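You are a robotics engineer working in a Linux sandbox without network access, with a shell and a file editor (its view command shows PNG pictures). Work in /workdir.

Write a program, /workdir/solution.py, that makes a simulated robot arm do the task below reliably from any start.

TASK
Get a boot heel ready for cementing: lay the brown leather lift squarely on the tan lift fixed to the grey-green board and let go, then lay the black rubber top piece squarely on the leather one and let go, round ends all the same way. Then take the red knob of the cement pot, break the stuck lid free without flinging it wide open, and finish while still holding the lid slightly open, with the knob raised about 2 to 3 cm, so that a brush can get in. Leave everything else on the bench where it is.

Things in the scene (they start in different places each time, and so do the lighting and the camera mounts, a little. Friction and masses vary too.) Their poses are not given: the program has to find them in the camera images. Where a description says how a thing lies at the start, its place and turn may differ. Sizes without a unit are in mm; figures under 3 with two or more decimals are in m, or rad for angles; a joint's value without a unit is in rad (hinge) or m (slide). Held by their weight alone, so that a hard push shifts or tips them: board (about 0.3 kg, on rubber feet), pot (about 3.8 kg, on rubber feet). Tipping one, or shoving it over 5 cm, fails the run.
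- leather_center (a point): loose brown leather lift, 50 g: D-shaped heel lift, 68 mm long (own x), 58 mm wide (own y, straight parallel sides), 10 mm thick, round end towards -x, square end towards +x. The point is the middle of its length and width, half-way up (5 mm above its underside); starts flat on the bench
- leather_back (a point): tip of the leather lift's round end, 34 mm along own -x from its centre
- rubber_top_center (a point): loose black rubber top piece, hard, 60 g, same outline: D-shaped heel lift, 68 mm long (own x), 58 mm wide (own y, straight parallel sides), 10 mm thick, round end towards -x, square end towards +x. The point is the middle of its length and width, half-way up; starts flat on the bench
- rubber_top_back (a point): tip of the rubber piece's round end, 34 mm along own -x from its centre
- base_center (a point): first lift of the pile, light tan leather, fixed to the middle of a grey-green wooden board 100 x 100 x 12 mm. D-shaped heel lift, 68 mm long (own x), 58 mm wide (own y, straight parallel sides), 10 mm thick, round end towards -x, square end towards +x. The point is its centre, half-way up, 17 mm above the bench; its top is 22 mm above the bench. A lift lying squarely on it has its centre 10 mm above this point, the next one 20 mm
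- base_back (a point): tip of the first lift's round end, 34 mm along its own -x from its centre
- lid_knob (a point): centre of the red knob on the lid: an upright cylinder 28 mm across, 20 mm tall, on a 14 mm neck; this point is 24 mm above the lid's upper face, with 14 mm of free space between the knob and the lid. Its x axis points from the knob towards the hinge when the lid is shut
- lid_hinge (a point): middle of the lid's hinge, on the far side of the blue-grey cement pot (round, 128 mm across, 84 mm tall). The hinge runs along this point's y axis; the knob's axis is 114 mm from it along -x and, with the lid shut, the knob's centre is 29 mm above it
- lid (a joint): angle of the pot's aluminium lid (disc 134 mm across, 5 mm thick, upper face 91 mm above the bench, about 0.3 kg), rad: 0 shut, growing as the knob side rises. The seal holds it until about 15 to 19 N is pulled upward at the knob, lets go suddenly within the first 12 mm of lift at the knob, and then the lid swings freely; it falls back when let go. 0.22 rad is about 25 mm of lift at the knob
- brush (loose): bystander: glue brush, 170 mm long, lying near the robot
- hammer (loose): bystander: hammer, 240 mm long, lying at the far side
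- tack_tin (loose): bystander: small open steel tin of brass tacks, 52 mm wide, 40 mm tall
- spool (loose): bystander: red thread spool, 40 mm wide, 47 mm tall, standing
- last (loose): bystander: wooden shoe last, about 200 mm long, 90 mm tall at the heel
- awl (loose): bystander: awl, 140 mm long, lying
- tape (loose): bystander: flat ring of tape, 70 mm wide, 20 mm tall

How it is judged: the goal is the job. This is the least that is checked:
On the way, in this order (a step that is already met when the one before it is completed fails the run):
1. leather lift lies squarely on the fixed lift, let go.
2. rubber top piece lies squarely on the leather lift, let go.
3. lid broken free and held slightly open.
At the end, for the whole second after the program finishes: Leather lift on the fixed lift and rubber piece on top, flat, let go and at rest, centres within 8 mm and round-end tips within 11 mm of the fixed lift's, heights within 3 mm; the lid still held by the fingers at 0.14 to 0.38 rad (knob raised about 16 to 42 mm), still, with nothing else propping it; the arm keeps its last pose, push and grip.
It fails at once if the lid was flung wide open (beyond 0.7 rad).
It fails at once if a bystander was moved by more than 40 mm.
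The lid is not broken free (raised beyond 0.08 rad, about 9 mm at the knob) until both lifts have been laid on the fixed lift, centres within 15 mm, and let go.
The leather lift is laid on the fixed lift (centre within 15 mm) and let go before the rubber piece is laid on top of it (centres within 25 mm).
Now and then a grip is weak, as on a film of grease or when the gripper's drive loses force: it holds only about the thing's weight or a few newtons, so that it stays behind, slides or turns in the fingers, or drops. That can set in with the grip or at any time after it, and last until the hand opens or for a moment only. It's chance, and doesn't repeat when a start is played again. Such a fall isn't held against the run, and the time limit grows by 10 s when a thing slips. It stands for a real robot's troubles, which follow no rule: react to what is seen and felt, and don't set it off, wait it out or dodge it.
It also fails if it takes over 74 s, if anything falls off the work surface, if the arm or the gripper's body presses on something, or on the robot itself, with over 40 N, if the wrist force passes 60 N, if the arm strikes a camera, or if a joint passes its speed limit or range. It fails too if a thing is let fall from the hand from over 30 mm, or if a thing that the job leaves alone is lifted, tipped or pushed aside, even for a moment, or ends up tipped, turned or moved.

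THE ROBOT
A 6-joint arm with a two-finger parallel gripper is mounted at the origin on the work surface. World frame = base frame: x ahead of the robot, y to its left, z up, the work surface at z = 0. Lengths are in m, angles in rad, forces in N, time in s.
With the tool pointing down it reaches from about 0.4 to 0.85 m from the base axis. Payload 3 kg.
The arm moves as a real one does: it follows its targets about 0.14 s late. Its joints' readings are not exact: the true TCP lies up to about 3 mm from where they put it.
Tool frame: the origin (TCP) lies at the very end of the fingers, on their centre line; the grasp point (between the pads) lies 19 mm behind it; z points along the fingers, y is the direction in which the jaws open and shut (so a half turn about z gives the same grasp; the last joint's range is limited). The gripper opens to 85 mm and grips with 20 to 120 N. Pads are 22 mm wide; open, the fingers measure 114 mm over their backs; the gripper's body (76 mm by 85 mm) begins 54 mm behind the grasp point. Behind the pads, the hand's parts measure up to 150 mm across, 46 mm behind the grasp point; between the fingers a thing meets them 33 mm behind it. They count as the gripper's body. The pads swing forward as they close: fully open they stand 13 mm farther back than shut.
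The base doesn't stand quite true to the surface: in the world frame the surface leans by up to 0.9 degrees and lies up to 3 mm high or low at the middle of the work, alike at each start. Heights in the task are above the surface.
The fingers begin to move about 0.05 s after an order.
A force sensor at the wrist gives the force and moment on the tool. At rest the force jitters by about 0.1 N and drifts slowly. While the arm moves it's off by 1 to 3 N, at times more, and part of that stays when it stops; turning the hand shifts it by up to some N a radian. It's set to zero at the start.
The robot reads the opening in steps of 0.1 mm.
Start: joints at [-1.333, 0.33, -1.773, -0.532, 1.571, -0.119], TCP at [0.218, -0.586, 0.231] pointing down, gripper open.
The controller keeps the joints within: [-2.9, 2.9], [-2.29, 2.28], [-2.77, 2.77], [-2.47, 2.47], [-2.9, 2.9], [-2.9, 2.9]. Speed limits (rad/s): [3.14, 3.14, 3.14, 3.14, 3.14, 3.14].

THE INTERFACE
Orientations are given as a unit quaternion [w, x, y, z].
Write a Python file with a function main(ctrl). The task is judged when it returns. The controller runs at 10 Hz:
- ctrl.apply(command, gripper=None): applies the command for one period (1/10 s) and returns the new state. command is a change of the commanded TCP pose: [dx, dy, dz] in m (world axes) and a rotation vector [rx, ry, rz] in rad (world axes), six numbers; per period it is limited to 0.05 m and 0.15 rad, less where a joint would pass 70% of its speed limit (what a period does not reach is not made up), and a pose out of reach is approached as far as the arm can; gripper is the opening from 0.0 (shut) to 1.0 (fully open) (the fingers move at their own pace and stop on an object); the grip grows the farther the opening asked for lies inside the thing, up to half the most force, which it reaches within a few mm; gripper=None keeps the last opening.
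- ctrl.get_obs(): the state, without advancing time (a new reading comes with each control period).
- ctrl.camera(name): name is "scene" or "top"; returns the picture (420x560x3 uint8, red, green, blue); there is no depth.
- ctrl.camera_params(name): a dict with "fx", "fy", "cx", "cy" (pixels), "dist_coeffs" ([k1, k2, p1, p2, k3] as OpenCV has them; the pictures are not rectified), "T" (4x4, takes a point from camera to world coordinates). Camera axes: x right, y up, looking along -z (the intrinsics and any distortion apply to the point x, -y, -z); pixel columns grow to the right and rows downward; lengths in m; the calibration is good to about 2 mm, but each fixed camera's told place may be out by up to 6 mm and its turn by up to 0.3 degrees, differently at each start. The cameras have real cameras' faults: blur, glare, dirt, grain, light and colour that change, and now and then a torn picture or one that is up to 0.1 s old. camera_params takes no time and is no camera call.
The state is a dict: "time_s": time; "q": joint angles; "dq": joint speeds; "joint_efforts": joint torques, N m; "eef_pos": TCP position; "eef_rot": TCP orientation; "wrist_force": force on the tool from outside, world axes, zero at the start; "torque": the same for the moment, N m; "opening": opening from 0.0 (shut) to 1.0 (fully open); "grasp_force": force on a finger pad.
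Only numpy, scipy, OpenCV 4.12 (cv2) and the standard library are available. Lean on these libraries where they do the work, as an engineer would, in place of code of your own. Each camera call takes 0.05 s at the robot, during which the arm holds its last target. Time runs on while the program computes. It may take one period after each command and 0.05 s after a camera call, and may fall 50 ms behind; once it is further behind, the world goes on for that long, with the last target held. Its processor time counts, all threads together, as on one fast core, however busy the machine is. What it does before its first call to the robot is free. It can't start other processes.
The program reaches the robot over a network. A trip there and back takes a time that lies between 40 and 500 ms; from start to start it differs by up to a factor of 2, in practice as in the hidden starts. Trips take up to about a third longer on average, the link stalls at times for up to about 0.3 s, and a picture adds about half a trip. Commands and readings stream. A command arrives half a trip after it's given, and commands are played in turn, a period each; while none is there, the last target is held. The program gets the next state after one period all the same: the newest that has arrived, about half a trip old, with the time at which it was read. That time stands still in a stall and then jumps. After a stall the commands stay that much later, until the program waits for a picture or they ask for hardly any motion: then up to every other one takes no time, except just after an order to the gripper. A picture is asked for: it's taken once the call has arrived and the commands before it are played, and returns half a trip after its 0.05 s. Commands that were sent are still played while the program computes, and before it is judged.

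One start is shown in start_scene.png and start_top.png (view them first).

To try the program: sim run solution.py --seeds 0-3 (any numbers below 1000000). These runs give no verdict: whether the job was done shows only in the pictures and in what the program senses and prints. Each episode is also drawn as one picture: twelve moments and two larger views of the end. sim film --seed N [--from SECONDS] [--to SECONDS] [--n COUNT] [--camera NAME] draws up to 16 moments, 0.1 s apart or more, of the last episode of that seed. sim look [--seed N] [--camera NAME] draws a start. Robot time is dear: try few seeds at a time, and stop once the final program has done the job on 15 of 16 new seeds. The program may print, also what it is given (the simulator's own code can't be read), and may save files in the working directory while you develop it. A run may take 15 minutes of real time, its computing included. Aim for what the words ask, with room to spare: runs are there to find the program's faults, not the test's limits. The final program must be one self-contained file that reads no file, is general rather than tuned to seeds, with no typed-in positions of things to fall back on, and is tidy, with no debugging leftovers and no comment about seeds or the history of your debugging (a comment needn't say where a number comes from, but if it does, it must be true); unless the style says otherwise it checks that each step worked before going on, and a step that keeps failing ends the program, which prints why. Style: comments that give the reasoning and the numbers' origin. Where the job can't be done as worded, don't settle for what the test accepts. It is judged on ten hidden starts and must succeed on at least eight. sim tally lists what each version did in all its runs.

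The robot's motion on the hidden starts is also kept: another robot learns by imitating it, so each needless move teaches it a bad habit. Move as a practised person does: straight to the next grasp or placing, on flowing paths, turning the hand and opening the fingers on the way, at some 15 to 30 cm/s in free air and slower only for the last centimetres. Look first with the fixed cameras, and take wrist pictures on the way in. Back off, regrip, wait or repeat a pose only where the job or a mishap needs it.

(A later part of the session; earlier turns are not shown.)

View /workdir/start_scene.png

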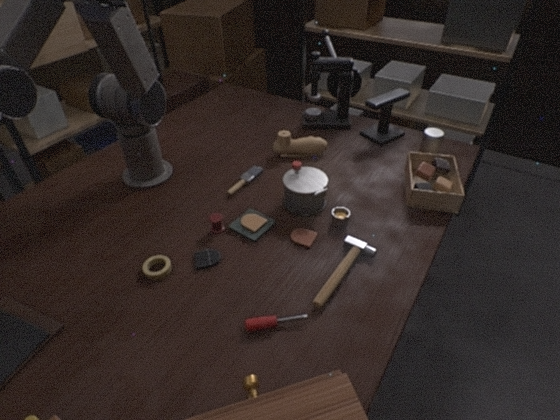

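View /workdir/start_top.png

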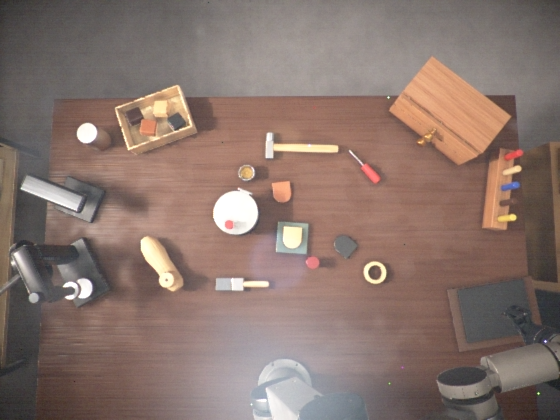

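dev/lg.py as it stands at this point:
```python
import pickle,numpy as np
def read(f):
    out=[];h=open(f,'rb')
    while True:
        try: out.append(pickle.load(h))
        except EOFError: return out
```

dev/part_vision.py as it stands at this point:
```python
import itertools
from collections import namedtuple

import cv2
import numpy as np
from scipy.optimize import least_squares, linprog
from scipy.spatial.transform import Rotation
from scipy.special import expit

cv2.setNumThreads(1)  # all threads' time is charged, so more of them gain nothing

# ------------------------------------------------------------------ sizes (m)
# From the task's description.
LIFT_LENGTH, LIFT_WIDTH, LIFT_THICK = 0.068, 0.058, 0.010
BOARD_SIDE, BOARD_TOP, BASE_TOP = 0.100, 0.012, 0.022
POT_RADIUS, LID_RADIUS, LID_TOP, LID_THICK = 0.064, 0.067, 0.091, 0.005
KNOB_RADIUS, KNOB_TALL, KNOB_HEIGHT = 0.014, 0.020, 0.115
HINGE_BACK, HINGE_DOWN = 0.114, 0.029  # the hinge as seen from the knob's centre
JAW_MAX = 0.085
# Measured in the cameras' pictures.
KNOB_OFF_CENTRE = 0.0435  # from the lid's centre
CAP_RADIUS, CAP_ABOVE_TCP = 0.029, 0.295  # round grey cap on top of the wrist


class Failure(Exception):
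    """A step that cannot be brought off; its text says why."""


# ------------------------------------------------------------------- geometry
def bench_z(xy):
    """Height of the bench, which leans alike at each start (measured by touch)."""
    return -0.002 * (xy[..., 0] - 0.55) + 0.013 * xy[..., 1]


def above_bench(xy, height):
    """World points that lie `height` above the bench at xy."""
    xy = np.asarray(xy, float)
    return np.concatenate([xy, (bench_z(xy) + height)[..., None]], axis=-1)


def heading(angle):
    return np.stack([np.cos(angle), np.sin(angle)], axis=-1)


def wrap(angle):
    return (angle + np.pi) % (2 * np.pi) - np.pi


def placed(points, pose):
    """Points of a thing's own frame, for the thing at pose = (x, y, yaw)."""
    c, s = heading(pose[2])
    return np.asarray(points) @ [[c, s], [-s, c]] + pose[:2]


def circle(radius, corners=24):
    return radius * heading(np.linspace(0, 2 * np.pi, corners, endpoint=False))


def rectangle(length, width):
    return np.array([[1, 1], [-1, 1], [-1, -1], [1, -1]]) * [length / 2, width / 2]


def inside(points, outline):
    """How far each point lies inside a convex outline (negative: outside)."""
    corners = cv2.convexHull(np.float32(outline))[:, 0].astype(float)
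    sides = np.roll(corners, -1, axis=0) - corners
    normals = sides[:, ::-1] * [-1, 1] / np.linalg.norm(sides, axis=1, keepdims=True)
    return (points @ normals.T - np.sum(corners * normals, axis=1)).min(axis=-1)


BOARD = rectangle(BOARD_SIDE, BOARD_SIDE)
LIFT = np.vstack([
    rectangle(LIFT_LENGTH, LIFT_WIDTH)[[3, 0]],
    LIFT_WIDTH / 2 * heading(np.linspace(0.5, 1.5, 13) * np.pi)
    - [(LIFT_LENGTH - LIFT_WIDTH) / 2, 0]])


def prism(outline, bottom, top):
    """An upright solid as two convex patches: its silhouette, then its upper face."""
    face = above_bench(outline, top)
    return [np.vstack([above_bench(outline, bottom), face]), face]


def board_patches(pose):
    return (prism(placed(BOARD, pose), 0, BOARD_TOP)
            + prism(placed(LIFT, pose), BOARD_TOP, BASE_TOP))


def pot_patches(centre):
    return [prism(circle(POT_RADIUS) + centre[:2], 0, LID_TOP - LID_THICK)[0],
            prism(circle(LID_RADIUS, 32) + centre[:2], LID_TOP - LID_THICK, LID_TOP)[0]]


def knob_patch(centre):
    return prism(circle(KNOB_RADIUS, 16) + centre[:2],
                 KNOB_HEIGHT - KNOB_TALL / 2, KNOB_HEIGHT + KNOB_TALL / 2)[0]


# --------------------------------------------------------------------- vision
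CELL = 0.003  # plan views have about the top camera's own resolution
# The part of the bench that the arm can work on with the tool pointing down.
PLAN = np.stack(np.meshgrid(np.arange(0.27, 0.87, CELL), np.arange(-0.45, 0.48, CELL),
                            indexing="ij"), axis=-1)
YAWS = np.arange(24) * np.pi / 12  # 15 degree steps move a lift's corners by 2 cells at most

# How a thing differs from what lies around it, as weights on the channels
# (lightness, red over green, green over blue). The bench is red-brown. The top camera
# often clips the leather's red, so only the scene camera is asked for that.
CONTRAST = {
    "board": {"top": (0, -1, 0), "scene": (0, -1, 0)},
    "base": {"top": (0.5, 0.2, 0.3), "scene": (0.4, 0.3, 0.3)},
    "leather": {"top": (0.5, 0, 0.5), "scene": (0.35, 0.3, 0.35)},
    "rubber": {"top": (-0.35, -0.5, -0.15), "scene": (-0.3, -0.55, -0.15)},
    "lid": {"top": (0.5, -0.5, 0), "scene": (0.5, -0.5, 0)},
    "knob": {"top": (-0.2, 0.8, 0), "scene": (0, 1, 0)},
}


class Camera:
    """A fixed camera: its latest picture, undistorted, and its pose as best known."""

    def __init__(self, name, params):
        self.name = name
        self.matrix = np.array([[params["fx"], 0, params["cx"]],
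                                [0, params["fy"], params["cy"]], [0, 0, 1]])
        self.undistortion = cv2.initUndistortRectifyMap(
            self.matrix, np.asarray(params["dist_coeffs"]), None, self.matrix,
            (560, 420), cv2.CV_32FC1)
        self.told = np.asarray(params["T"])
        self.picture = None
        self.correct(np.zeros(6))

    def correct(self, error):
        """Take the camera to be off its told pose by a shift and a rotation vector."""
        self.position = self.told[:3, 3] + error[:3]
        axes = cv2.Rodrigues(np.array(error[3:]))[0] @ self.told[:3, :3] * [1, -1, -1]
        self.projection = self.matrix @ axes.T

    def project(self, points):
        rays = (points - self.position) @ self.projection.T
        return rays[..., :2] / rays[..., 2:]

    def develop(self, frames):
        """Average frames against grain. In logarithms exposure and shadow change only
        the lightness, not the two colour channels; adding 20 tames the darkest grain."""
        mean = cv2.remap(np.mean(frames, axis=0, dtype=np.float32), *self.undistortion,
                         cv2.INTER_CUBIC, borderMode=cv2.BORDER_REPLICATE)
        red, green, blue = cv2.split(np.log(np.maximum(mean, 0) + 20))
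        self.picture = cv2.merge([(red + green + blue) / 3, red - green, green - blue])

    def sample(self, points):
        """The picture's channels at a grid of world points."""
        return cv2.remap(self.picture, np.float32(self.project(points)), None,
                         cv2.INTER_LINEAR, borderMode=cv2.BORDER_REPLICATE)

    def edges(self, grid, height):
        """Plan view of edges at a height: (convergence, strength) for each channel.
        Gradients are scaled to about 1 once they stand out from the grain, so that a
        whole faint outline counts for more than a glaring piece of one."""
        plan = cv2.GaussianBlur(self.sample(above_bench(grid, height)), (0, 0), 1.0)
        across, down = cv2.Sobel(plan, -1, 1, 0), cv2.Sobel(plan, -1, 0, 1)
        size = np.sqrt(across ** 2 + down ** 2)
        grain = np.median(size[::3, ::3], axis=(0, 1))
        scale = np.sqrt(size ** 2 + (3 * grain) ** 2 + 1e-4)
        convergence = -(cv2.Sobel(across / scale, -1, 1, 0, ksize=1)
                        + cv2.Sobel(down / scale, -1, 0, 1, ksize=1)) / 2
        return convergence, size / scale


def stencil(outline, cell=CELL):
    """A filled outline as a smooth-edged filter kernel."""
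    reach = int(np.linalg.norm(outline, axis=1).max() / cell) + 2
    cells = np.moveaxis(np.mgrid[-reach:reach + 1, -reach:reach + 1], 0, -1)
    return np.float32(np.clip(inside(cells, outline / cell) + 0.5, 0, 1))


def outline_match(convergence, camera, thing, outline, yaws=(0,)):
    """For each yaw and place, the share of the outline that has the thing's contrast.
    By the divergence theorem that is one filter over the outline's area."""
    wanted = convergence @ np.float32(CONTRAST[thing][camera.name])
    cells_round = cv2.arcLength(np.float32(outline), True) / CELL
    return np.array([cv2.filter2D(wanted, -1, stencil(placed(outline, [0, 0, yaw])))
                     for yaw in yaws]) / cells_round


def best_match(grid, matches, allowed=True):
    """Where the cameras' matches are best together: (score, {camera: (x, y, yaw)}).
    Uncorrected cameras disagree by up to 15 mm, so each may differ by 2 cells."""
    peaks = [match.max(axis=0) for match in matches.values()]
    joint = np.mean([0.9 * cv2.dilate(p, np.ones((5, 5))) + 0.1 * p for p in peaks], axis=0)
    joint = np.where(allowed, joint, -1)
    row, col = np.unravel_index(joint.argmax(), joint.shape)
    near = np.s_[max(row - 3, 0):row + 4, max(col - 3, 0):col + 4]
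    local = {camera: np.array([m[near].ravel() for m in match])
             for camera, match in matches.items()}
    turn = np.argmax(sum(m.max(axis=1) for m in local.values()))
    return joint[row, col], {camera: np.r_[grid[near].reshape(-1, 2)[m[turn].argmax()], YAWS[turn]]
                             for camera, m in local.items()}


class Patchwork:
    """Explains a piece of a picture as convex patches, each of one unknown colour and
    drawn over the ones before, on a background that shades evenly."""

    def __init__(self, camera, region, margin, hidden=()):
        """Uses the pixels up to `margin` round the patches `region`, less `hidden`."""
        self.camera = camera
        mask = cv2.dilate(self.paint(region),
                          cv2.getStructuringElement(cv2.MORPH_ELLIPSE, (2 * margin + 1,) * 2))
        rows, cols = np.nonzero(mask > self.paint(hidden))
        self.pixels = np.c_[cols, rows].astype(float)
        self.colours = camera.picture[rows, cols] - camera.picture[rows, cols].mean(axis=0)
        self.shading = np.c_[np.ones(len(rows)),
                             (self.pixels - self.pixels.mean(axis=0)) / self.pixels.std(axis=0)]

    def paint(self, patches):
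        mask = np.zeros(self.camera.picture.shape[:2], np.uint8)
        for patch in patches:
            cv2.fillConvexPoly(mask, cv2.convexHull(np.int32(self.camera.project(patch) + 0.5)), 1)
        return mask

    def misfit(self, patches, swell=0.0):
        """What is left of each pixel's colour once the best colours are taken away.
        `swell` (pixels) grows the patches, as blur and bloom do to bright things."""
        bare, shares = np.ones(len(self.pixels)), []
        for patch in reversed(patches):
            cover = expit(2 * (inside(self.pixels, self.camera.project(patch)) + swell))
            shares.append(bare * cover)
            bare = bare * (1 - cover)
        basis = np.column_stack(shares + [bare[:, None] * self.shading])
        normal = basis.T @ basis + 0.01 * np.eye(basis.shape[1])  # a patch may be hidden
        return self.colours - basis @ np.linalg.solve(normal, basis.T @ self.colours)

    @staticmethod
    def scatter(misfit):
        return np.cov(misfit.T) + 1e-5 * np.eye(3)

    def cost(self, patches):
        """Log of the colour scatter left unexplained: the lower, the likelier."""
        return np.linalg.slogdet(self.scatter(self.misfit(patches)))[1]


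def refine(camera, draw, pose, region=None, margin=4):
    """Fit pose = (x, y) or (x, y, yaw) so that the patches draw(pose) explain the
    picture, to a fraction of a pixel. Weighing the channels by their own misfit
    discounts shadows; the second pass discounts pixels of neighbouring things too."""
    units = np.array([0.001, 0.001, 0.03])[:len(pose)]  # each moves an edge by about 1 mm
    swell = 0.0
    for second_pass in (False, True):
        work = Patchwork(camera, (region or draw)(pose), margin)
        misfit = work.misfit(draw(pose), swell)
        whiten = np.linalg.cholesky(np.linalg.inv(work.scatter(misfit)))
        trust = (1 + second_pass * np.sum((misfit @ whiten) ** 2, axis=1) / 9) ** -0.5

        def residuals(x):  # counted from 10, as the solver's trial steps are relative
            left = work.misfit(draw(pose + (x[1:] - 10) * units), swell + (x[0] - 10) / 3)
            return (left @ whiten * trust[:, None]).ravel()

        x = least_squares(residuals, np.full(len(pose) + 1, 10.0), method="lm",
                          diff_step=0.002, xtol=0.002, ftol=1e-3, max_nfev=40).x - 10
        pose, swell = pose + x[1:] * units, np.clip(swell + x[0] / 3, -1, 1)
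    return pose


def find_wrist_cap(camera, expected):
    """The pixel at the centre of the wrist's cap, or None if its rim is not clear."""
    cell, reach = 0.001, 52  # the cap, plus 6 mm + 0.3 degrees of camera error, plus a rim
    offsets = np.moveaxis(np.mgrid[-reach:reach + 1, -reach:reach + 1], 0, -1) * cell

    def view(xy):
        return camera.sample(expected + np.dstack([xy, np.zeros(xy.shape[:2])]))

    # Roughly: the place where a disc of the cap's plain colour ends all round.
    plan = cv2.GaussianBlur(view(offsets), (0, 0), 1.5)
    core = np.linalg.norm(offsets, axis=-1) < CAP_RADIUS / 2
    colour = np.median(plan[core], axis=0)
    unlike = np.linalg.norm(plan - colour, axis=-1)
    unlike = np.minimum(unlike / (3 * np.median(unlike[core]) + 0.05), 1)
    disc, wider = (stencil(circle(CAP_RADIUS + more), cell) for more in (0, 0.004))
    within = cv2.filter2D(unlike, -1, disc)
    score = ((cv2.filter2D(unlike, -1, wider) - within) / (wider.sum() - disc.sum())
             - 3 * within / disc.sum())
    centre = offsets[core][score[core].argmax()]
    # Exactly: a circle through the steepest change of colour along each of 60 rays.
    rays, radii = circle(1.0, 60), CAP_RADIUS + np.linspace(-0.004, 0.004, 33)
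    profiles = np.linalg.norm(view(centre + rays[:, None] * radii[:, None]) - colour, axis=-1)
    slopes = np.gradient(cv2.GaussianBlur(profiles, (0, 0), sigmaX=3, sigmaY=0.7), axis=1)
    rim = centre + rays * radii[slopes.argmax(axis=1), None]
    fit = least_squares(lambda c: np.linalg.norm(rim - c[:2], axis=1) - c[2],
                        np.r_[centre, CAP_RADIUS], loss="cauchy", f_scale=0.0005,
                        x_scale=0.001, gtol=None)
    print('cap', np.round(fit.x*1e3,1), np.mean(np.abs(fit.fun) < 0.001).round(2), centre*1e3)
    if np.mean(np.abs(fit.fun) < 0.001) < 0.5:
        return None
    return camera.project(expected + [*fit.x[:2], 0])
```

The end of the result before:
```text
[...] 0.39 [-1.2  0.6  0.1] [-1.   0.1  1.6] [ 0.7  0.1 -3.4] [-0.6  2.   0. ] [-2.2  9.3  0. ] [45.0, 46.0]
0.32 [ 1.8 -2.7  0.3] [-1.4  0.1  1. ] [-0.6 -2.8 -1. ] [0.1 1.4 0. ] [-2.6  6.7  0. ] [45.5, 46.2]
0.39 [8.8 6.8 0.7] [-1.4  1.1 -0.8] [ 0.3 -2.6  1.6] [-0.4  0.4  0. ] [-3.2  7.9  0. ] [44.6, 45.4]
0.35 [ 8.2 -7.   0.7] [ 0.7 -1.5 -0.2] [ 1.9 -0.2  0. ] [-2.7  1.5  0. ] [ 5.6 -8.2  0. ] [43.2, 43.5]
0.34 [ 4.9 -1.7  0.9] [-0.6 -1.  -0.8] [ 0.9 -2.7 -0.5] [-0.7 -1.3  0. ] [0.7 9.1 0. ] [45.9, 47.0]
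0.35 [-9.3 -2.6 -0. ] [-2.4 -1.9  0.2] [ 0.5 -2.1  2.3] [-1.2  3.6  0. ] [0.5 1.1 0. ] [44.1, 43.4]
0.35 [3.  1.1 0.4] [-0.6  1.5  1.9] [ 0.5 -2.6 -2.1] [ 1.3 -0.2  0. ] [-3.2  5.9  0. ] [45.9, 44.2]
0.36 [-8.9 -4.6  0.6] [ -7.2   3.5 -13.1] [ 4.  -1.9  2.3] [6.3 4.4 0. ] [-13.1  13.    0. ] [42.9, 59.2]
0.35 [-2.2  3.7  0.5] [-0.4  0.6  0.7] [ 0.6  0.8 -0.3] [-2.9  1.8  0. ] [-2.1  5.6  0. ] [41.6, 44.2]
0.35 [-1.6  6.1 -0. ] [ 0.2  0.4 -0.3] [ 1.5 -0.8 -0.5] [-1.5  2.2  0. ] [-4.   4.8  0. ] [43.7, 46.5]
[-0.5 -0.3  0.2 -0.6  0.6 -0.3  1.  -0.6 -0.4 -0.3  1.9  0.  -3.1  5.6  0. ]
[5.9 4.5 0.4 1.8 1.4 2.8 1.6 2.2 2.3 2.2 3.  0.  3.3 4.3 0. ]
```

```bash
cd /workdir; cat > dev/v5.py <<'E'
import sys,glob,time; sys.path.insert(0,'dev')
from lg import *; from part_vision import *
R=pickle.load(open('/tmp/R.pkl','rb')); fs=sorted(glob.glob('data/p*.pkl')); rows=[]
def crop(c,pats,P,z=10,r=14):
    u,v=c.project(P).round().astype(int); L,a,b=cv2.split(c.picture[v-r:v+r,u-r:u+r]); g=L-a/3+b/3
    im=np.exp(cv2.merge([g-b,g,g+a])); im=((im-im.min())/(im.max()-im.min())*255).astype('u1'); im=cv2.resize(im,None,fx=z,fy=z,interpolation=cv2.INTER_CUBIC)
    for p in pats:
        for q in cv2.convexHull(np.float32((c.project(p)-[u-r,v-r]+.5)*z))[:,0]: cv2.circle(im,tuple(q.astype(int)),1,(0,255,0),-1)
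    return im
for k in('rubber','knob'):
  for n in('top','scene'):
    r=[]
    for i in(3,4,6,11,14,12,2):
        d=pickle.load(open(fs[i],'rb')); c=Camera(n,d['p'][n]); c.develop([im for m,im in d['im'] if m==n]); s=lambda k:R[i][k][1][n][0]
        if k=='rubber':
            dr=lambda p:prism(placed(LIFT,p),0,.01); p=refine(c,dr,s(k)); r.append(crop(c,dr(p),above_bench(p[:2],.005),8,17))
        else:
            lid=refine(c,pot_patches,s('lid')[:2]);p=refine(c,lambda p:pot_patches(lid)+[knob_patch(p)],s('knob')[:2],lambda p:[knob_patch(p)],3); r.append(crop(c,[knob_patch(p)]+pot_patches(lid)[1:],above_bench(p[:2],.11),8,17))
    rows.append(cv2.hconcat(r))
cv2.imwrite('/tmp/h.png',cv2.vconcat(rows))
E
OMP_NUM_THREADS=1 python3 dev/v5.py
```

View /tmp/h.png

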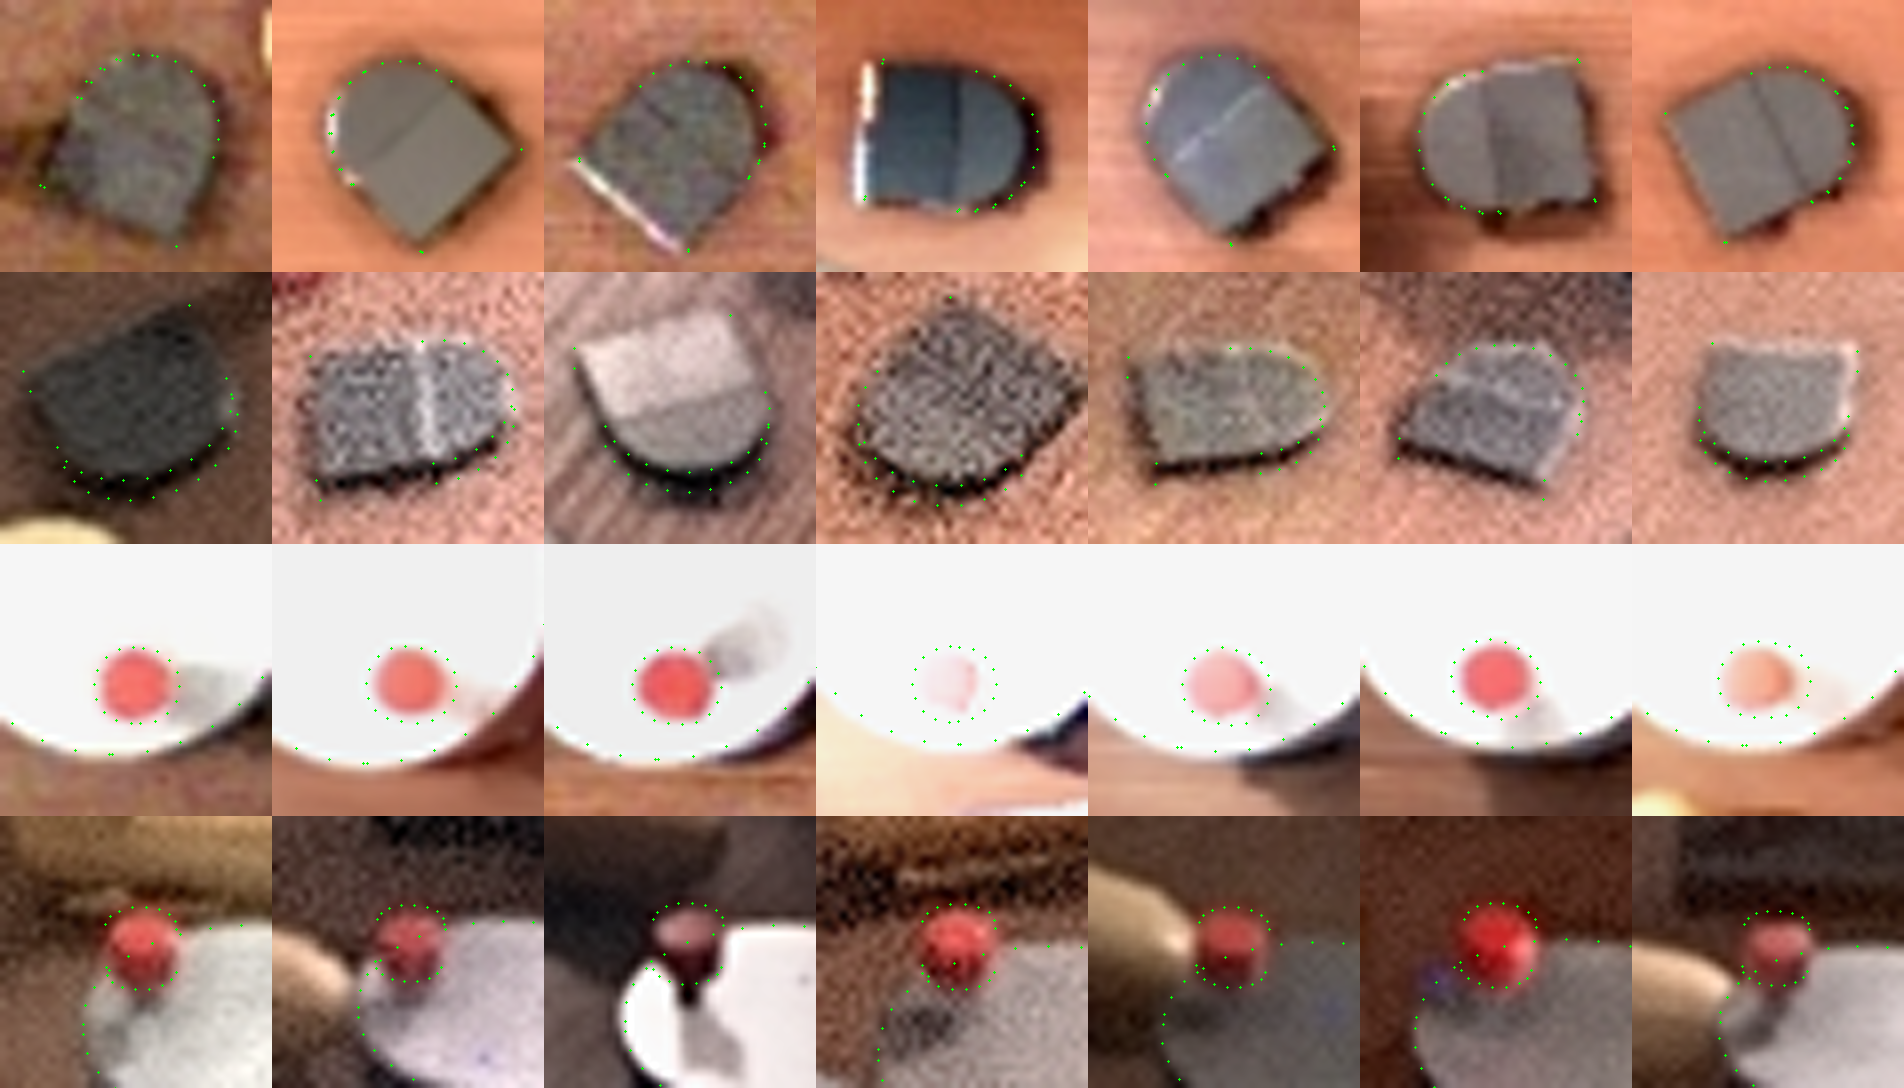

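```bash
cd /workdir; python3 - <<'E'
s=open('dev/part_vision.py').read()
s=s.replace('''def bench_z(xy):
    """Height of the bench, which leans alike at each start (measured by touch)."""
    return -0.002 * (xy[..., 0] - 0.55) + 0.013 * xy[..., 1]


def above_bench(xy, height):
    """World points that lie `height` above the bench at xy."""
    xy = np.asarray(xy, float)
    return np.concatenate([xy, (bench_z(xy) + height)[..., None]], axis=-1)
''','''def above_bench(xy, height):
    """World points that lie `height` above the bench at xy."""
    return np.concatenate([xy, (BENCH_Z + xy @ BENCH_SLOPE + height)[..., None]], axis=-1)
''')
s=s.replace('''

class Failure''','''# The bench leans alike at each start; measured by touching it with the fingertips.
BENCH_Z, BENCH_SLOPE = 0.0011, np.array([-0.002, 0.013])


class Failure''',1).replace("on top of the wrist\n\n#","on top of the wrist\n#")
s=s.replace('''    def develop(self''','''    def locate(self, pixel, height):
        """The place (x, y) seen at a pixel, for a point `height` above the bench."""
        ray = np.linalg.solve(self.projection, [*pixel, 1])
        up = np.r_[-BENCH_SLOPE, 1]
        return (self.position + ray * (BENCH_Z + height - self.position @ up) / (ray @ up))[:2]

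    def silhouette(self, patches, margin=0):
        """Mask of the pixels that the patches cover, and `margin` more round them."""
        mask = np.zeros(self.picture.shape[:2], np.uint8)
        for patch in patches:
            cv2.fillConvexPoly(mask, cv2.convexHull(np.int32(self.project(patch) + 0.5)), 1)
        grow = cv2.getStructuringElement(cv2.MORPH_ELLIPSE, (2 * margin + 1,) * 2)
        return cv2.dilate(mask, grow) > 0

    def develop(self''')
s=s.replace('''        mask = cv2.dilate(self.paint(region),
                          cv2.getStructuringElement(cv2.MORPH_ELLIPSE, (2 * margin + 1,) * 2))
        rows, cols = np.nonzero(mask > self.paint(hidden))
''','''        rows, cols = np.nonzero(camera.silhouette(region, margin) & ~camera.silhouette(hidden))
''')
a=s.index('    def paint('); b=s.index('    def misfit(')
s=s[:a]+s[b:]
s=s.replace('''    def sample(self, points):
        """The picture's channels at a grid of world points."""
        return cv2.remap(self.picture, np''','''    def sample(self, picture, points):
        """A picture's channels at a grid of world points."""
        return cv2.remap(picture, np''')
s=s.replace("def edges(self, grid, height)","def edges(self, height, grid=PLAN)").replace("self.sample(above_bench(grid","self.sample(self.picture, above_bench(grid").replace("camera.sample(expected +","camera.sample(camera.picture, expected +")
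s=s.replace("    print('cap', np.round(fit.x*1e3,1), np.mean(np.abs(fit.fun) < 0.001).round(2), centre*1e3)\n","    dbg('cap', fit.x*1e3, np.mean(np.abs(fit.fun) < 0.001).round(2))\n").replace("< 0.001) < 0.5:","< 0.001) < 0.45:")
s=s.replace("import itertools\n","")
open('dev/part_vision.py','w').write(s)
E
cat > dev/part_world.py <<'E'


# ---------------------------------------------------------------- world model
PIECES = ("leather", "rubber")  # in the order of laying
PILE_TOP = {"leather": BASE_TOP, "rubber": BASE_TOP + LIFT_THICK}  # what each is laid on
FIT_ERROR = {"top": 0.0007, "scene": 0.0015}  # the scene camera is darker and looks aslant
CAMERA_ERROR = np.repeat([0.003, np.radians(0.15)], 3)  # half of the stated bounds
MIN_MATCH = 0.25  # true outlines scored 0.35 and more in trial pictures
# A lift counts as square within about half of what the job allows (8 and 11 mm).
SQUARE_CENTRE, SQUARE_TIP = 0.004, 0.006


class Sighting:
    """A thing's pose as pixels, so that it gains from each correction of the cameras."""

    def __init__(self, poses, height):
        self.height = height
        self.pixels = {camera: camera.project(above_bench(pose[:2], height))
                       for camera, pose in poses.items()}
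        self.yaws = {camera: pose[2] if len(pose) > 2 else 0.0 for camera, pose in poses.items()}

    def pose_in(self, camera):
        return np.r_[camera.locate(self.pixels[camera], self.height), self.yaws[camera]]

    @property
    def pose(self):
        poses = np.array([self.pose_in(camera) for camera in self.pixels])
        poses[:, 2] = poses[0, 2] + wrap(poses[:, 2] - poses[0, 2])
        return np.average(poses, axis=0, weights=[FIT_ERROR[c.name] ** -2 for c in self.pixels])


def window(centre, reach):
    """The part of the plan view within `reach` of a place."""
    row, col = np.int32((centre[:2] - PLAN[0, 0]) / CELL)
    cells = int(reach / CELL)
    return PLAN[max(row - cells, 0):row + cells + 1, max(col - cells, 0):col + cells + 1]


class World:
    """What the two cameras tell about the things on the bench."""

    def __init__(self, ctrl):
        self.ctrl = ctrl
        self.cameras = [Camera(name, ctrl.camera_params(name)) for name in ("top", "scene")]
        self.top, self.scene = self.cameras
        self.seen = {}  # thing: Sighting
        self.landmarks = []  # sightings by both cameras, which tie them to each other
        self.caps = []  # (pixel, world point) of the wrist, which tie them to the robot
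        self.empty = {}  # camera: its first picture with the loose lifts painted out
        self.colour = {}  # (camera, piece): that piece's colour
        self.clutter = None  # plan cells where other things stand

    def photograph(self, camera, frames=1):
        camera.develop([self.ctrl.camera(camera.name) for _ in range(frames)])

    def pose(self, thing):
        return self.seen[thing].pose

    # ---- the first look

    def survey(self):
        """Find everything, with the arm still at the side. Retries a spoilt picture."""
        for frames in (2, 4, 4):
            for camera in self.cameras:
                self.photograph(camera, frames)
            try:
                self.find_all()
                break
            except Failure as failure:
                reason = failure
        else:
            raise reason
        self.learn_appearance()
        self.landmarks = [self.seen[thing] for thing in ("base", "lid") + PIECES]
        self.calibrate()

    def find_all(self):
        def pick(thing, matches, allowed=True, grid=PLAN):
            score, poses = best_match(grid, matches, allowed)
            dbg(thing, round(float(score), 2))
            if score < MIN_MATCH:
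                raise Failure(f"cannot find the {thing} in the pictures")
            return poses

        def distance(thing, grid=PLAN):
            return np.linalg.norm(grid - self.pose(thing)[:2], axis=-1)

        # The board and its lift together; the square repeats every 6 of the yaws.
        low = {c: c.edges(LIFT_THICK) for c in self.cameras}
        poses = pick("fixed lift", {
            c: (np.tile(outline_match(low[c][0], c, "board", BOARD, YAWS[:6]), (4, 1, 1))
                + outline_match(c.edges(BASE_TOP)[0], c, "base", LIFT, YAWS)) / 2
            for c in self.cameras})
        self.seen["base"] = Sighting(
            {c: refine(c, board_patches, pose) for c, pose in poses.items()}, BASE_TOP)

        # A lift is plain inside, which the tape ring and the tin of about its size are not.
        core = stencil(circle(0.02))
        busy = {c: cv2.filter2D(low[c][1].mean(axis=2), -1, core / core.sum()) for c in low}
        for piece in PIECES:
            poses = pick(piece, {c: outline_match(low[c][0], c, piece, LIFT, YAWS) - busy[c] / 2
                                 for c in self.cameras}, distance("base") > BOARD_SIDE / 2)
            self.seen[piece] = Sighting(
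                {c: refine(c, lambda p: prism(placed(LIFT, p), 0, LIFT_THICK), pose)
                 for c, pose in poses.items()}, LIFT_THICK)

        poses = pick("lid", {c: outline_match(c.edges(LID_TOP)[0], c, "lid", circle(LID_RADIUS))
                             for c in self.cameras})
        self.seen["lid"] = Sighting(
            {c: refine(c, pot_patches, pose[:2]) for c, pose in poses.items()}, LID_TOP)

        # The scene camera sees the knob against clutter, so it helps to find it, not to place it.
        grid = window(self.pose("lid"), 2 * LID_RADIUS)
        poses = pick("knob", {
            c: outline_match(c.edges(KNOB_HEIGHT, grid)[0], c, "knob", circle(KNOB_RADIUS))
            for c in self.cameras}, abs(distance("lid", grid) - KNOB_OFF_CENTRE) < 0.015, grid)
        pot = pot_patches(self.seen["lid"].pose_in(self.top))
        knob = refine(self.top, lambda p: pot + [knob_patch(p)], poses[self.top][:2],
                      region=lambda p: [knob_patch(p)], margin=3)
        self.seen["knob"] = Sighting({self.top: knob}, KNOB_HEIGHT)

    def learn_appearance(self):
        """Keep the lifts' colours and the bench without them, and map the clutter."""
        for camera in self.cameras:
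            self.empty[camera] = camera.picture.copy()
            for piece in PIECES:
                pose = self.seen[piece].pose_in(camera)
                solid = prism(placed(LIFT, pose), 0, LIFT_THICK)
                on, near = camera.silhouette(solid, 2), camera.silhouette(solid, 6)
                self.colour[camera, piece] = np.median(
                    camera.picture[camera.silhouette(solid[1:])], axis=0)
                self.empty[camera][on] = np.median(camera.picture[near & ~on], axis=0)

        # Clutter is whatever is lighter than the bench round it or of another colour;
        # what is only darker is shadow. The board and the pot are known by their sizes.
        points = above_bench(PLAN, 0.03)  # between the tops of the tape and the spool
        plan = cv2.GaussianBlur(self.top.sample(self.empty[self.top], points), (0, 0), 1.0)
        levels = np.uint8(np.clip(100 * (plan - np.median(plan[::4, ::4], axis=(0, 1))) + 128, 0, 255))
        odd = np.float32(levels) - cv2.medianBlur(levels, 41)
        odd /= np.median(np.abs(odd[::2, ::2]), axis=(0, 1)) + 1
        odd[..., 0] = np.maximum(odd[..., 0], 0)
        board = self.top.silhouette(board_patches(self.seen["base"].pose_in(self.top)), 3)
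        self.clutter = points[(np.linalg.norm(odd, axis=-1) > 7)
                              & (self.top.sample(np.float32(board), points) == 0)]
        self.clutter_from = self.clutter_pixel = None
        self.seen["clutter"] = Sighting({self.top: self.seen["base"].pose_in(self.top)}, 0.03)
        self.clutter = self.clutter[:, :2] - self.seen["clutter"].pose[:2]

    # ---- tying the cameras to the robot

    def calibrate(self):
        """Shift and turn both cameras, no more than is likely, until they agree with
        each other on the landmarks and the top camera agrees with the robot on its wrist."""
        def residuals(errors):
            for camera, error in zip(self.cameras, errors.reshape(2, 6)):
                camera.correct(error * CAMERA_ERROR)
            gaps = [(mark.pose_in(self.top) - mark.pose_in(self.scene))[:2] / 0.002
                    for mark in self.landmarks]
            slips = [(self.top.project(point) - pixel) / 0.4 for pixel, point in self.caps]  # 1 mm
            return np.concatenate([errors] + gaps + slips)

        residuals(least_squares(residuals, np.zeros(12), loss="soft_l1", f_scale=2, xtol=0.01).x)

    def sight_wrist(self):
        """Take a top picture and use the wrist in it as a marker. The cameras' told poses
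        can put a thing 10 mm out, more than the job allows. Returns whether it was seen."""
        self.photograph(self.top)
        state = self.ctrl.get_obs()
        hand = Rotation.from_quat(state["eef_rot"], scalar_first=True)
        cap = state["eef_pos"] - hand.apply([0, 0, CAP_ABOVE_TCP])
        pixel = find_wrist_cap(self.top, cap)
        if pixel is not None:
            self.caps.append((pixel, cap))
            self.calibrate()
        return pixel is not None

    def in_view(self, camera, points, margin):
        """Whether the sight lines to the points pass the arm by `margin`. The arm is a
        string of balls, sized from pictures: hand, wrist, level forearm, its joint."""
        tcp = self.ctrl.get_obs()["eef_pos"]
        inward = np.r_[-tcp[:2], 0] / np.linalg.norm(tcp[:2])
        balls = ([(0, up, 0.07) for up in (0.05, 0.1)] + [(0, up, 0.045) for up in (0.16, 0.21, 0.27)]
                 + [(back, 0.25, 0.045) for back in (0.05, 0.1, 0.15)] + [(0.25, 0.27, 0.09)])
        rays = points - camera.position
        rays /= np.linalg.norm(rays, axis=-1, keepdims=True)
        return np.all([np.linalg.norm(np.cross(rays, tcp + back * inward + [0, 0, up] - camera.position),
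                                      axis=-1) > radius + margin for back, up, radius in balls], axis=0)

    # ---- where the lifts lie

    def supports(self, piece):
        """(outline, bottom, top) of the known things that a piece can come to lie on."""
        base = self.pose("base")
        other = self.seen["leather" if piece == "rubber" else "rubber"]
        return sorted([(placed(BOARD, base), 0, BOARD_TOP), (placed(LIFT, base), BOARD_TOP, BASE_TOP),
                       (placed(LIFT, other.pose), other.height - LIFT_THICK, other.height)],
                      key=lambda solid: solid[2])

    def floor(self, piece, places):
        """Height of those things, or of the bench, at the given places."""
        return np.max([top * (inside(places, outline) > 0)
                       for outline, _, top in self.supports(piece)], axis=0)

    def underside(self, piece, pose):
        """The plane in which a piece at this pose rests: slopes along its own x and y,
        height at its centre. It is the lowest plane that clears all that is below."""
        points = np.vstack([LIFT * share for share in (0.93, 0.75, 0.5, 0.25)])  # 2 mm spare
        points = np.vstack([points, (points + np.roll(points, 1, axis=0)) / 2])
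        # A D's centre of mass lies 3 mm from its middle, towards the square end.
        return linprog([0.003, 0, 1], -np.c_[points, np.ones(len(points))],
                       -self.floor(piece, placed(points, pose)), bounds=(None, None)).x

    def spot(self, piece, camera, grid, height):
        """Roughly find a piece that has moved, as a D that has taken on its colour since
        the first look. Outlines alone would confuse it with the fixed lift."""
        points = above_bench(grid, height)
        now, before = (cv2.blur(camera.sample(picture, points), (3, 3))
                       for picture in (camera.picture, self.empty[camera]))
        now -= np.median(now - before, axis=(0, 1))  # the light has changed since
        weights = np.float32([0.15, 1, 1])  # lightness counts less: the arm casts shadows
        changed, unlike = (now - before) ** 2 @ weights, (now - self.colour[camera, piece]) ** 2 @ weights
        likeness = changed / (changed + unlike + 1e-4)
        kernels = [stencil(placed(LIFT, [0, 0, yaw])) for yaw in YAWS]
        around = cv2.blur(likeness, (33, 33))  # a square of 0.1 m, a third of it the lift
        match = np.array([cv2.filter2D(likeness, -1, k / k.sum()) - around for k in kernels]) * 1.5
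        score, poses = best_match(grid, {camera: match}, self.in_view(camera, points, 0.03))
        dbg('spot', piece, camera.name, round(float(score), 2), poses[camera] * [1e3, 1e3, 57.3])
        return poses[camera] if score > MIN_MATCH else None

    def measure(self, piece, cameras, pose):
        """Fit a piece's pose exactly, starting from a rough one."""
        slope_x, slope_y, height = self.underside(piece, pose)
        bottom = LIFT @ [slope_x, slope_y] + height
        below = [patch for outline, low, top in self.supports(piece)
                 if inside(pose[:2], outline) > -LIFT_LENGTH for patch in prism(outline, low, top)]

        def solid(p):
            return prism(placed(LIFT, p), bottom, bottom + LIFT_THICK)

        self.seen[piece] = Sighting({c: refine(c, lambda p: below + solid(p), pose, region=solid, margin=3)
                                     for c in cameras}, height + LIFT_THICK)
        dbg('measured', piece, *[(c.name, placed((self.seen[piece].pose_in(c) - self.seen['base'].pose_in(c))[:2], [0, 0, -self.pose('base')[2]]) * 1e3, round(wrap(self.seen[piece].pose_in(c) - self.seen['base'].pose_in(c))[2] * 57.3, 1)) for c in cameras], round(height * 1e3, 1))

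    def inspect_pile(self, piece):
        """Measure a piece that was laid on the pile, with the top picture just taken or,
        if the arm is in its way, a scene picture. Returns whether it was seen there."""
        base, height = self.pose("base"), PILE_TOP[piece] + LIFT_THICK
        for camera in self.cameras:
            if self.in_view(camera, above_bench(base[:2], height), 0.04):
                if camera is self.scene:
                    self.photograph(camera, 2)
                pose = self.spot(piece, camera, window(base, 0.09), height)
                if pose is not None:
                    self.measure(piece, [camera], pose)
                    return True
        return False

    def search(self, piece, near):
        """Look for a piece that fell near a place. Returns whether it was found."""
        self.photograph(self.top, 2)
        pose = self.spot(piece, self.top, window(near, 0.25), BASE_TOP)
        if pose is not None:
            self.measure(piece, [self.top], pose)
        return pose is not None

    def assume_laid(self, piece):
        self.seen[piece] = Sighting({self.top: self.pose("base")}, PILE_TOP[piece] + LIFT_THICK)

    def is_square(self, piece):
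        axis = [[0, 0], [-LIFT_LENGTH / 2, 0]]  # the centre and the round end's tip
        off = np.linalg.norm(placed(axis, self.pose(piece)) - placed(axis, self.pose("base")), axis=1)
        return off[0] < SQUARE_CENTRE and off[1] < SQUARE_TIP

    # ---- the pot

    def knob_pose(self):
        """The knob's place, and the direction from it to the hinge."""
        knob = self.pose("knob")[:2]
        across = self.seen["lid"].pose_in(self.top)[:2] - knob
        return np.r_[knob, np.arctan2(across[1], across[0])]

    def lid_angle(self):
        """The lid's angle in a new scene picture: the one that explains it best."""
        self.photograph(self.scene, 2)
        knob, centre = self.knob_pose(), self.seen["lid"].pose_in(self.scene)
        hinge = above_bench(placed([HINGE_BACK - KNOB_OFF_CENTRE, 0], [*centre[:2], knob[2]]),
                            KNOB_HEIGHT - HINGE_DOWN)
        axis = np.r_[heading(knob[2] + np.pi / 2), 0]
        body, lid = pot_patches(centre)
        angles = np.arange(0, 0.45, 0.02)
        lids = [Rotation.from_rotvec(angle * axis).apply(lid - hinge) + hinge for angle in angles]
        # The fingers, and the wider linkage above them, hide a part of the lid.
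        tcp = self.ctrl.get_obs()["eef_pos"]
        hand = [np.vstack([np.c_[placed(rectangle(*size), [*tcp[:2], knob[2]]), np.full(4, tcp[2] + up)]
                           for up in ups])
                for size, ups in (((0.034, 0.066), (-0.012, 0.05)), ((0.05, 0.13), (0.04, 0.15)))]
        work = Patchwork(self.scene, lids, 3, hand)
        costs = [work.cost([body, raised]) for raised in lids]
        dbg('lid', np.array(costs) - min(costs))
        return angles[np.argmin(costs)]
E
python3 - <<'E'
s=open('/workdir/dev/part_world.py').read()
a=s.index('        self.clutter = points[('); b=s.index('    # ---- tying')
s=s[:a]+'''        taken = (np.linalg.norm(odd, axis=-1) > 7) & (self.top.sample(np.float32(board), points) == 0)
        self.clutter = PLAN[taken] - self.seen["base"].pose_in(self.top)[:2]

    def clutter_places(self):
        return self.clutter + self.seen["base"].pose_in(self.top)[:2]

'''+s[b:]
s=s.replace("# plan cells where other things stand","# where other things stand, counted from the fixed lift")
open('/workdir/dev/part_world.py','w').write(s)
E
cat > dev/v6.py <<'E'
import sys,glob,time,pickle; sys.path.insert(0,'dev')
import numpy as np
np.set_printoptions(precision=1,suppress=True,linewidth=200)
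OUT=[]
def dbg(*a): OUT.append(a)
exec(open('dev/part_vision.py').read()+open('dev/part_world.py').read())
class C:
    def __init__(s,d): s.d=d; s.k=0
    def camera_params(s,n): return s.d['p'][n]
    def camera(s,n):
        s.k+=1; l=[im for m,im in s.d['im'] if m==n]; return l[s.k%len(l)]
ims=[]
for f in sorted(glob.glob(sys.argv[1])):
    w=World(C(pickle.load(open(f,'rb')))); OUT.clear(); t=time.process_time()
    try: w.survey()
    except Failure as e: print(f,e,OUT); continue
    print(f,'%.2f'%(time.process_time()-t),[o[1] for o in OUT],[(m.pose_in(w.top)-m.pose_in(w.scene))*[1e3,1e3,57.3] for m in w.landmarks].__repr__().replace('array',''),round(1e3*np.linalg.norm(w.pose('knob')-w.seen['lid'].pose_in(w.top)),1))
    L,a,b=cv2.split(w.top.sample(w.top.picture,above_bench(PLAN,.02))); g=L-a/3+b/3
    im=np.clip(np.exp(cv2.merge([g-b,g,g+a]))-20,0,255).astype('u1')
    ij=((w.clutter_places()-PLAN[0,0])/CELL+.5).astype(int).clip(0,np.array(im.shape[:2])-1); im[ij[:,0],ij[:,1]]=(im[ij[:,0],ij[:,1]]*.3+[170,80,0])
    for k in('base',)+PIECES: cv2.polylines(im,[((placed(LIFT,w.pose(k))-PLAN[0,0])/CELL+.5).astype('i4')[:,::-1].copy()],True,(0,255,0) if k!='rubber' else (0,255,255))
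    cv2.circle(im,tuple(int(v) for v in ((w.pose('knob')[:2]-PLAN[0,0])/CELL+.5)[::-1]),4,(0,0,255))
    ims.append(im[::-1,::-1])
while len(ims)%6: ims.append(ims[0]*0)
cv2.imwrite('/tmp/h.png',np.vstack([np.hstack(ims[i:i+6]) for i in range(0,len(ims),6)]))
E
OMP_NUM_THREADS=1 python3 dev/v6.py 'data/p*.pkl'
```

View /tmp/h.png

```text
data/p000.pkl 1.13 [0.76, 0.72, 0.35, 0.66, 0.87] [([0. , 1. , 0.2]), ([ 1.4, -3.4,  0. ]), ([ 0.5, -0.4, -0.5]), ([-1.2,  2.8, -0.5])] 43.4
data/p001.pkl 1.09 [0.71, 0.73, 0.53, 0.55, 0.9] [([ 0.7, -0.2,  0.3]), ([-0.5, -1.1,  0. ]), ([ 0.2,  0.9, -0.9]), ([-1.1,  1.3,  0.9])] 43.7
data/p002.pkl 1.05 [0.73, 0.62, 0.55, 0.84, 0.88] [([ 0.8, -1. ,  0.3]), ([0.8, 0.4, 0. ]), ([ 0.1, -0.9, -0.3]), ([-1.6,  1. , -1.9])] 45.0
data/p003.pkl 1.07 [0.74, 0.57, 0.44, 0.75, 0.89] [([ 1.2, -0.2, -0.4]), ([ 0.6, -1. ,  0. ]), ([ 1. ,  0.2, -0.4]), ([-2.4,  0.9,  4.9])] 43.5
data/p004.pkl 1.09 [0.8, 0.68, 0.59, 0.82, 0.88] [([ 1. ,  0.2, -0.1]), ([ 1.2, -1.1,  0. ]), ([-0.3,  0.5, -0.7]), ([-2.1,  0.5,  2.8])] 45.0
data/p005.pkl 1.10 [0.74, 0.55, 0.48, 0.65, 0.88] [([-0.1,  1.2, -0.7]), ([1.2, 0.4, 0. ]), ([0.9, 0.1, 0.3]), ([-2.3, -1.5, -3.3])] 46.1
data/p006.pkl 1.11 [0.72, 0.36, 0.37, 0.76, 0.9] [([-0.7,  0.1,  0.3]), ([0.8, 0.1, 0. ]), ([-0.2, -0.2, -0.3]), ([-0.2, -0.4,  3.9])] 42.4
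data/p007.pkl 1.08 [0.76, 0.52, 0.49, 0.86, 0.94] [([0.3, 1.2, 0.1]), ([-0.2, -0.3,  0. ]), ([-0.9,  0.2, -0.4]), ([-0. , -1.2,  0.4])] 42.9
data/p008.pkl 1.04 [0.76, 0.63, 0.5, 0.73, 0.91] [([ 1.4, -0.6,  0.8]), ([-1.1, -2.5,  0. ]), ([ 1.3, -0.1, -1.2]), ([-1.7,  3.4,  3.2])] 43.9
data/p009.pkl 1.07 [0.68, 0.39, 0.37, 0.58, 0.69] [([-1. ,  1.6, -0.3]), ([ 0.5, -0.4,  0. ]), ([ 2.3, -0.8,  1.2]), ([-0.8, -0.2, -0.6])] 43.3
data/p010.pkl 1.03 [0.79, 0.7, 0.49, 0.74, 0.91] [([-0.2,  0.5, -0.5]), ([ 1.1, -1.7,  0. ]), ([ 0.3,  0.4, -0.3]), ([-1.7,  0.3,  0.3])] 43.4
data/p011.pkl 1.00 [0.63, 0.67, 0.6, 0.52, 0.72] [([ 0.9,  0.7, -0.3]), ([-0.8,  0.2,  0. ]), ([0.6, 1.2, 2. ]), ([-1. , -1.9, -4.4])] 44.3
data/p012.pkl 1.07 [0.81, 0.72, 0.48, 0.71, 0.91] [([-0.6, -0. , -0.7]), ([ 0.8, -0.1,  0. ]), ([ 0.5, -0.5,  0.8]), ([-1.1,  1.3, -2.2])] 44.1
data/p013.pkl 1.00 [0.83, 0.62, 0.49, 0.72, 0.87] [([0.6, 0.6, 0.2]), ([-0.8,  0.6,  0. ]), ([ 1.7, -0.1, -0.2]), ([-0.7, -1. , -1.5])] 44.1
data/p014.pkl 1.04 [0.76, 0.66, 0.44, 0.69, 0.88] [([ 0.1,  0.5, -0. ]), ([ 0.4, -0.3,  0. ]), ([ 0.9,  0.1, -2.1]), ([-1.4, -0.2,  3.5])] 44.9
data/p015.pkl 1.06 [0.65, 0.64, 0.45, 0.67, 0.88] [([-0.2,  0.1, -0.3]), ([-0.2, -0.9,  0. ]), ([ 0.9, -0.3, -1.3]), ([-0.7,  1.6,  1.2])] 45.5
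data/p016.pkl 1.08 [0.77, 0.59, 0.45, 0.65, 0.86] [([-0.4, -0.4, -0.6]), ([ 0.1, -0.6,  0. ]), ([ 0.7, -1.6,  0.6]), ([-1.3,  1.9, -0. ])] 44.7
data/p017.pkl 1.05 [0.71, 0.69, 0.55, 0.83, 0.89] [([-0.5,  0.3, -0.7]), ([ 1. , -0.7,  0. ]), ([-0.2,  1.8,  0.6]), ([-1.1, -0.6, -2.3])] 43.2
data/p018.pkl 1.08 [0.62, 0.44, 0.39, 0.48, 0.88] [([ 0.2, -1.2, -0.9]), ([-0.2, -0.2,  0. ]), ([0.4, 0. , 1.6]), ([-0.9,  1.9, -0.5])] 45.5
data/p019.pkl 1.03 [0.85, 0.68, 0.57, 0.85, 0.88] [([0.2, 0.2, 0.1]), ([ 0.2, -1. ,  0. ]), ([ 1.1,  0.4, -0.3]), ([-0.8,  1.1, -2.1])] 44.0
data/p020.pkl 1.06 [0.74, 0.74, 0.44, 0.69, 0.84] [([ 0.1, -0.1, -0.4]), ([-0.5, -0. ,  0. ]), ([ 0.1, -1.6, -0.8]), ([-0. ,  1.6,  3.4])] 45.9
data/p021.pkl 1.02 [0.76, 0.44, 0.41, 0.6, 0.86] [([ 1.2,  0.4, -0.5]), ([-3.1, -0.6,  0. ]), ([ 8. , -0.7, 12.7]), ([-2.1,  1.7, -1.9])] 42.9
data/p022.pkl 1.10 [0.76, 0.48, 0.4, 0.85, 0.89] [([-0.7,  0.6, -0.6]), ([1.3, 0.1, 0. ]), ([-0.3,  0.5, -0.3]), ([ 0. , -1.8,  1.7])] 41.6
data/p023.pkl 1.06 [0.8, 0.64, 0.56, 0.71, 0.77] [([-0. ,  0.1,  0. ]), ([ 0.7, -0.1,  0. ]), ([ 0.1, -0.1,  0.3]), ([-0.8, -0.5,  0.7])] 43.7
```

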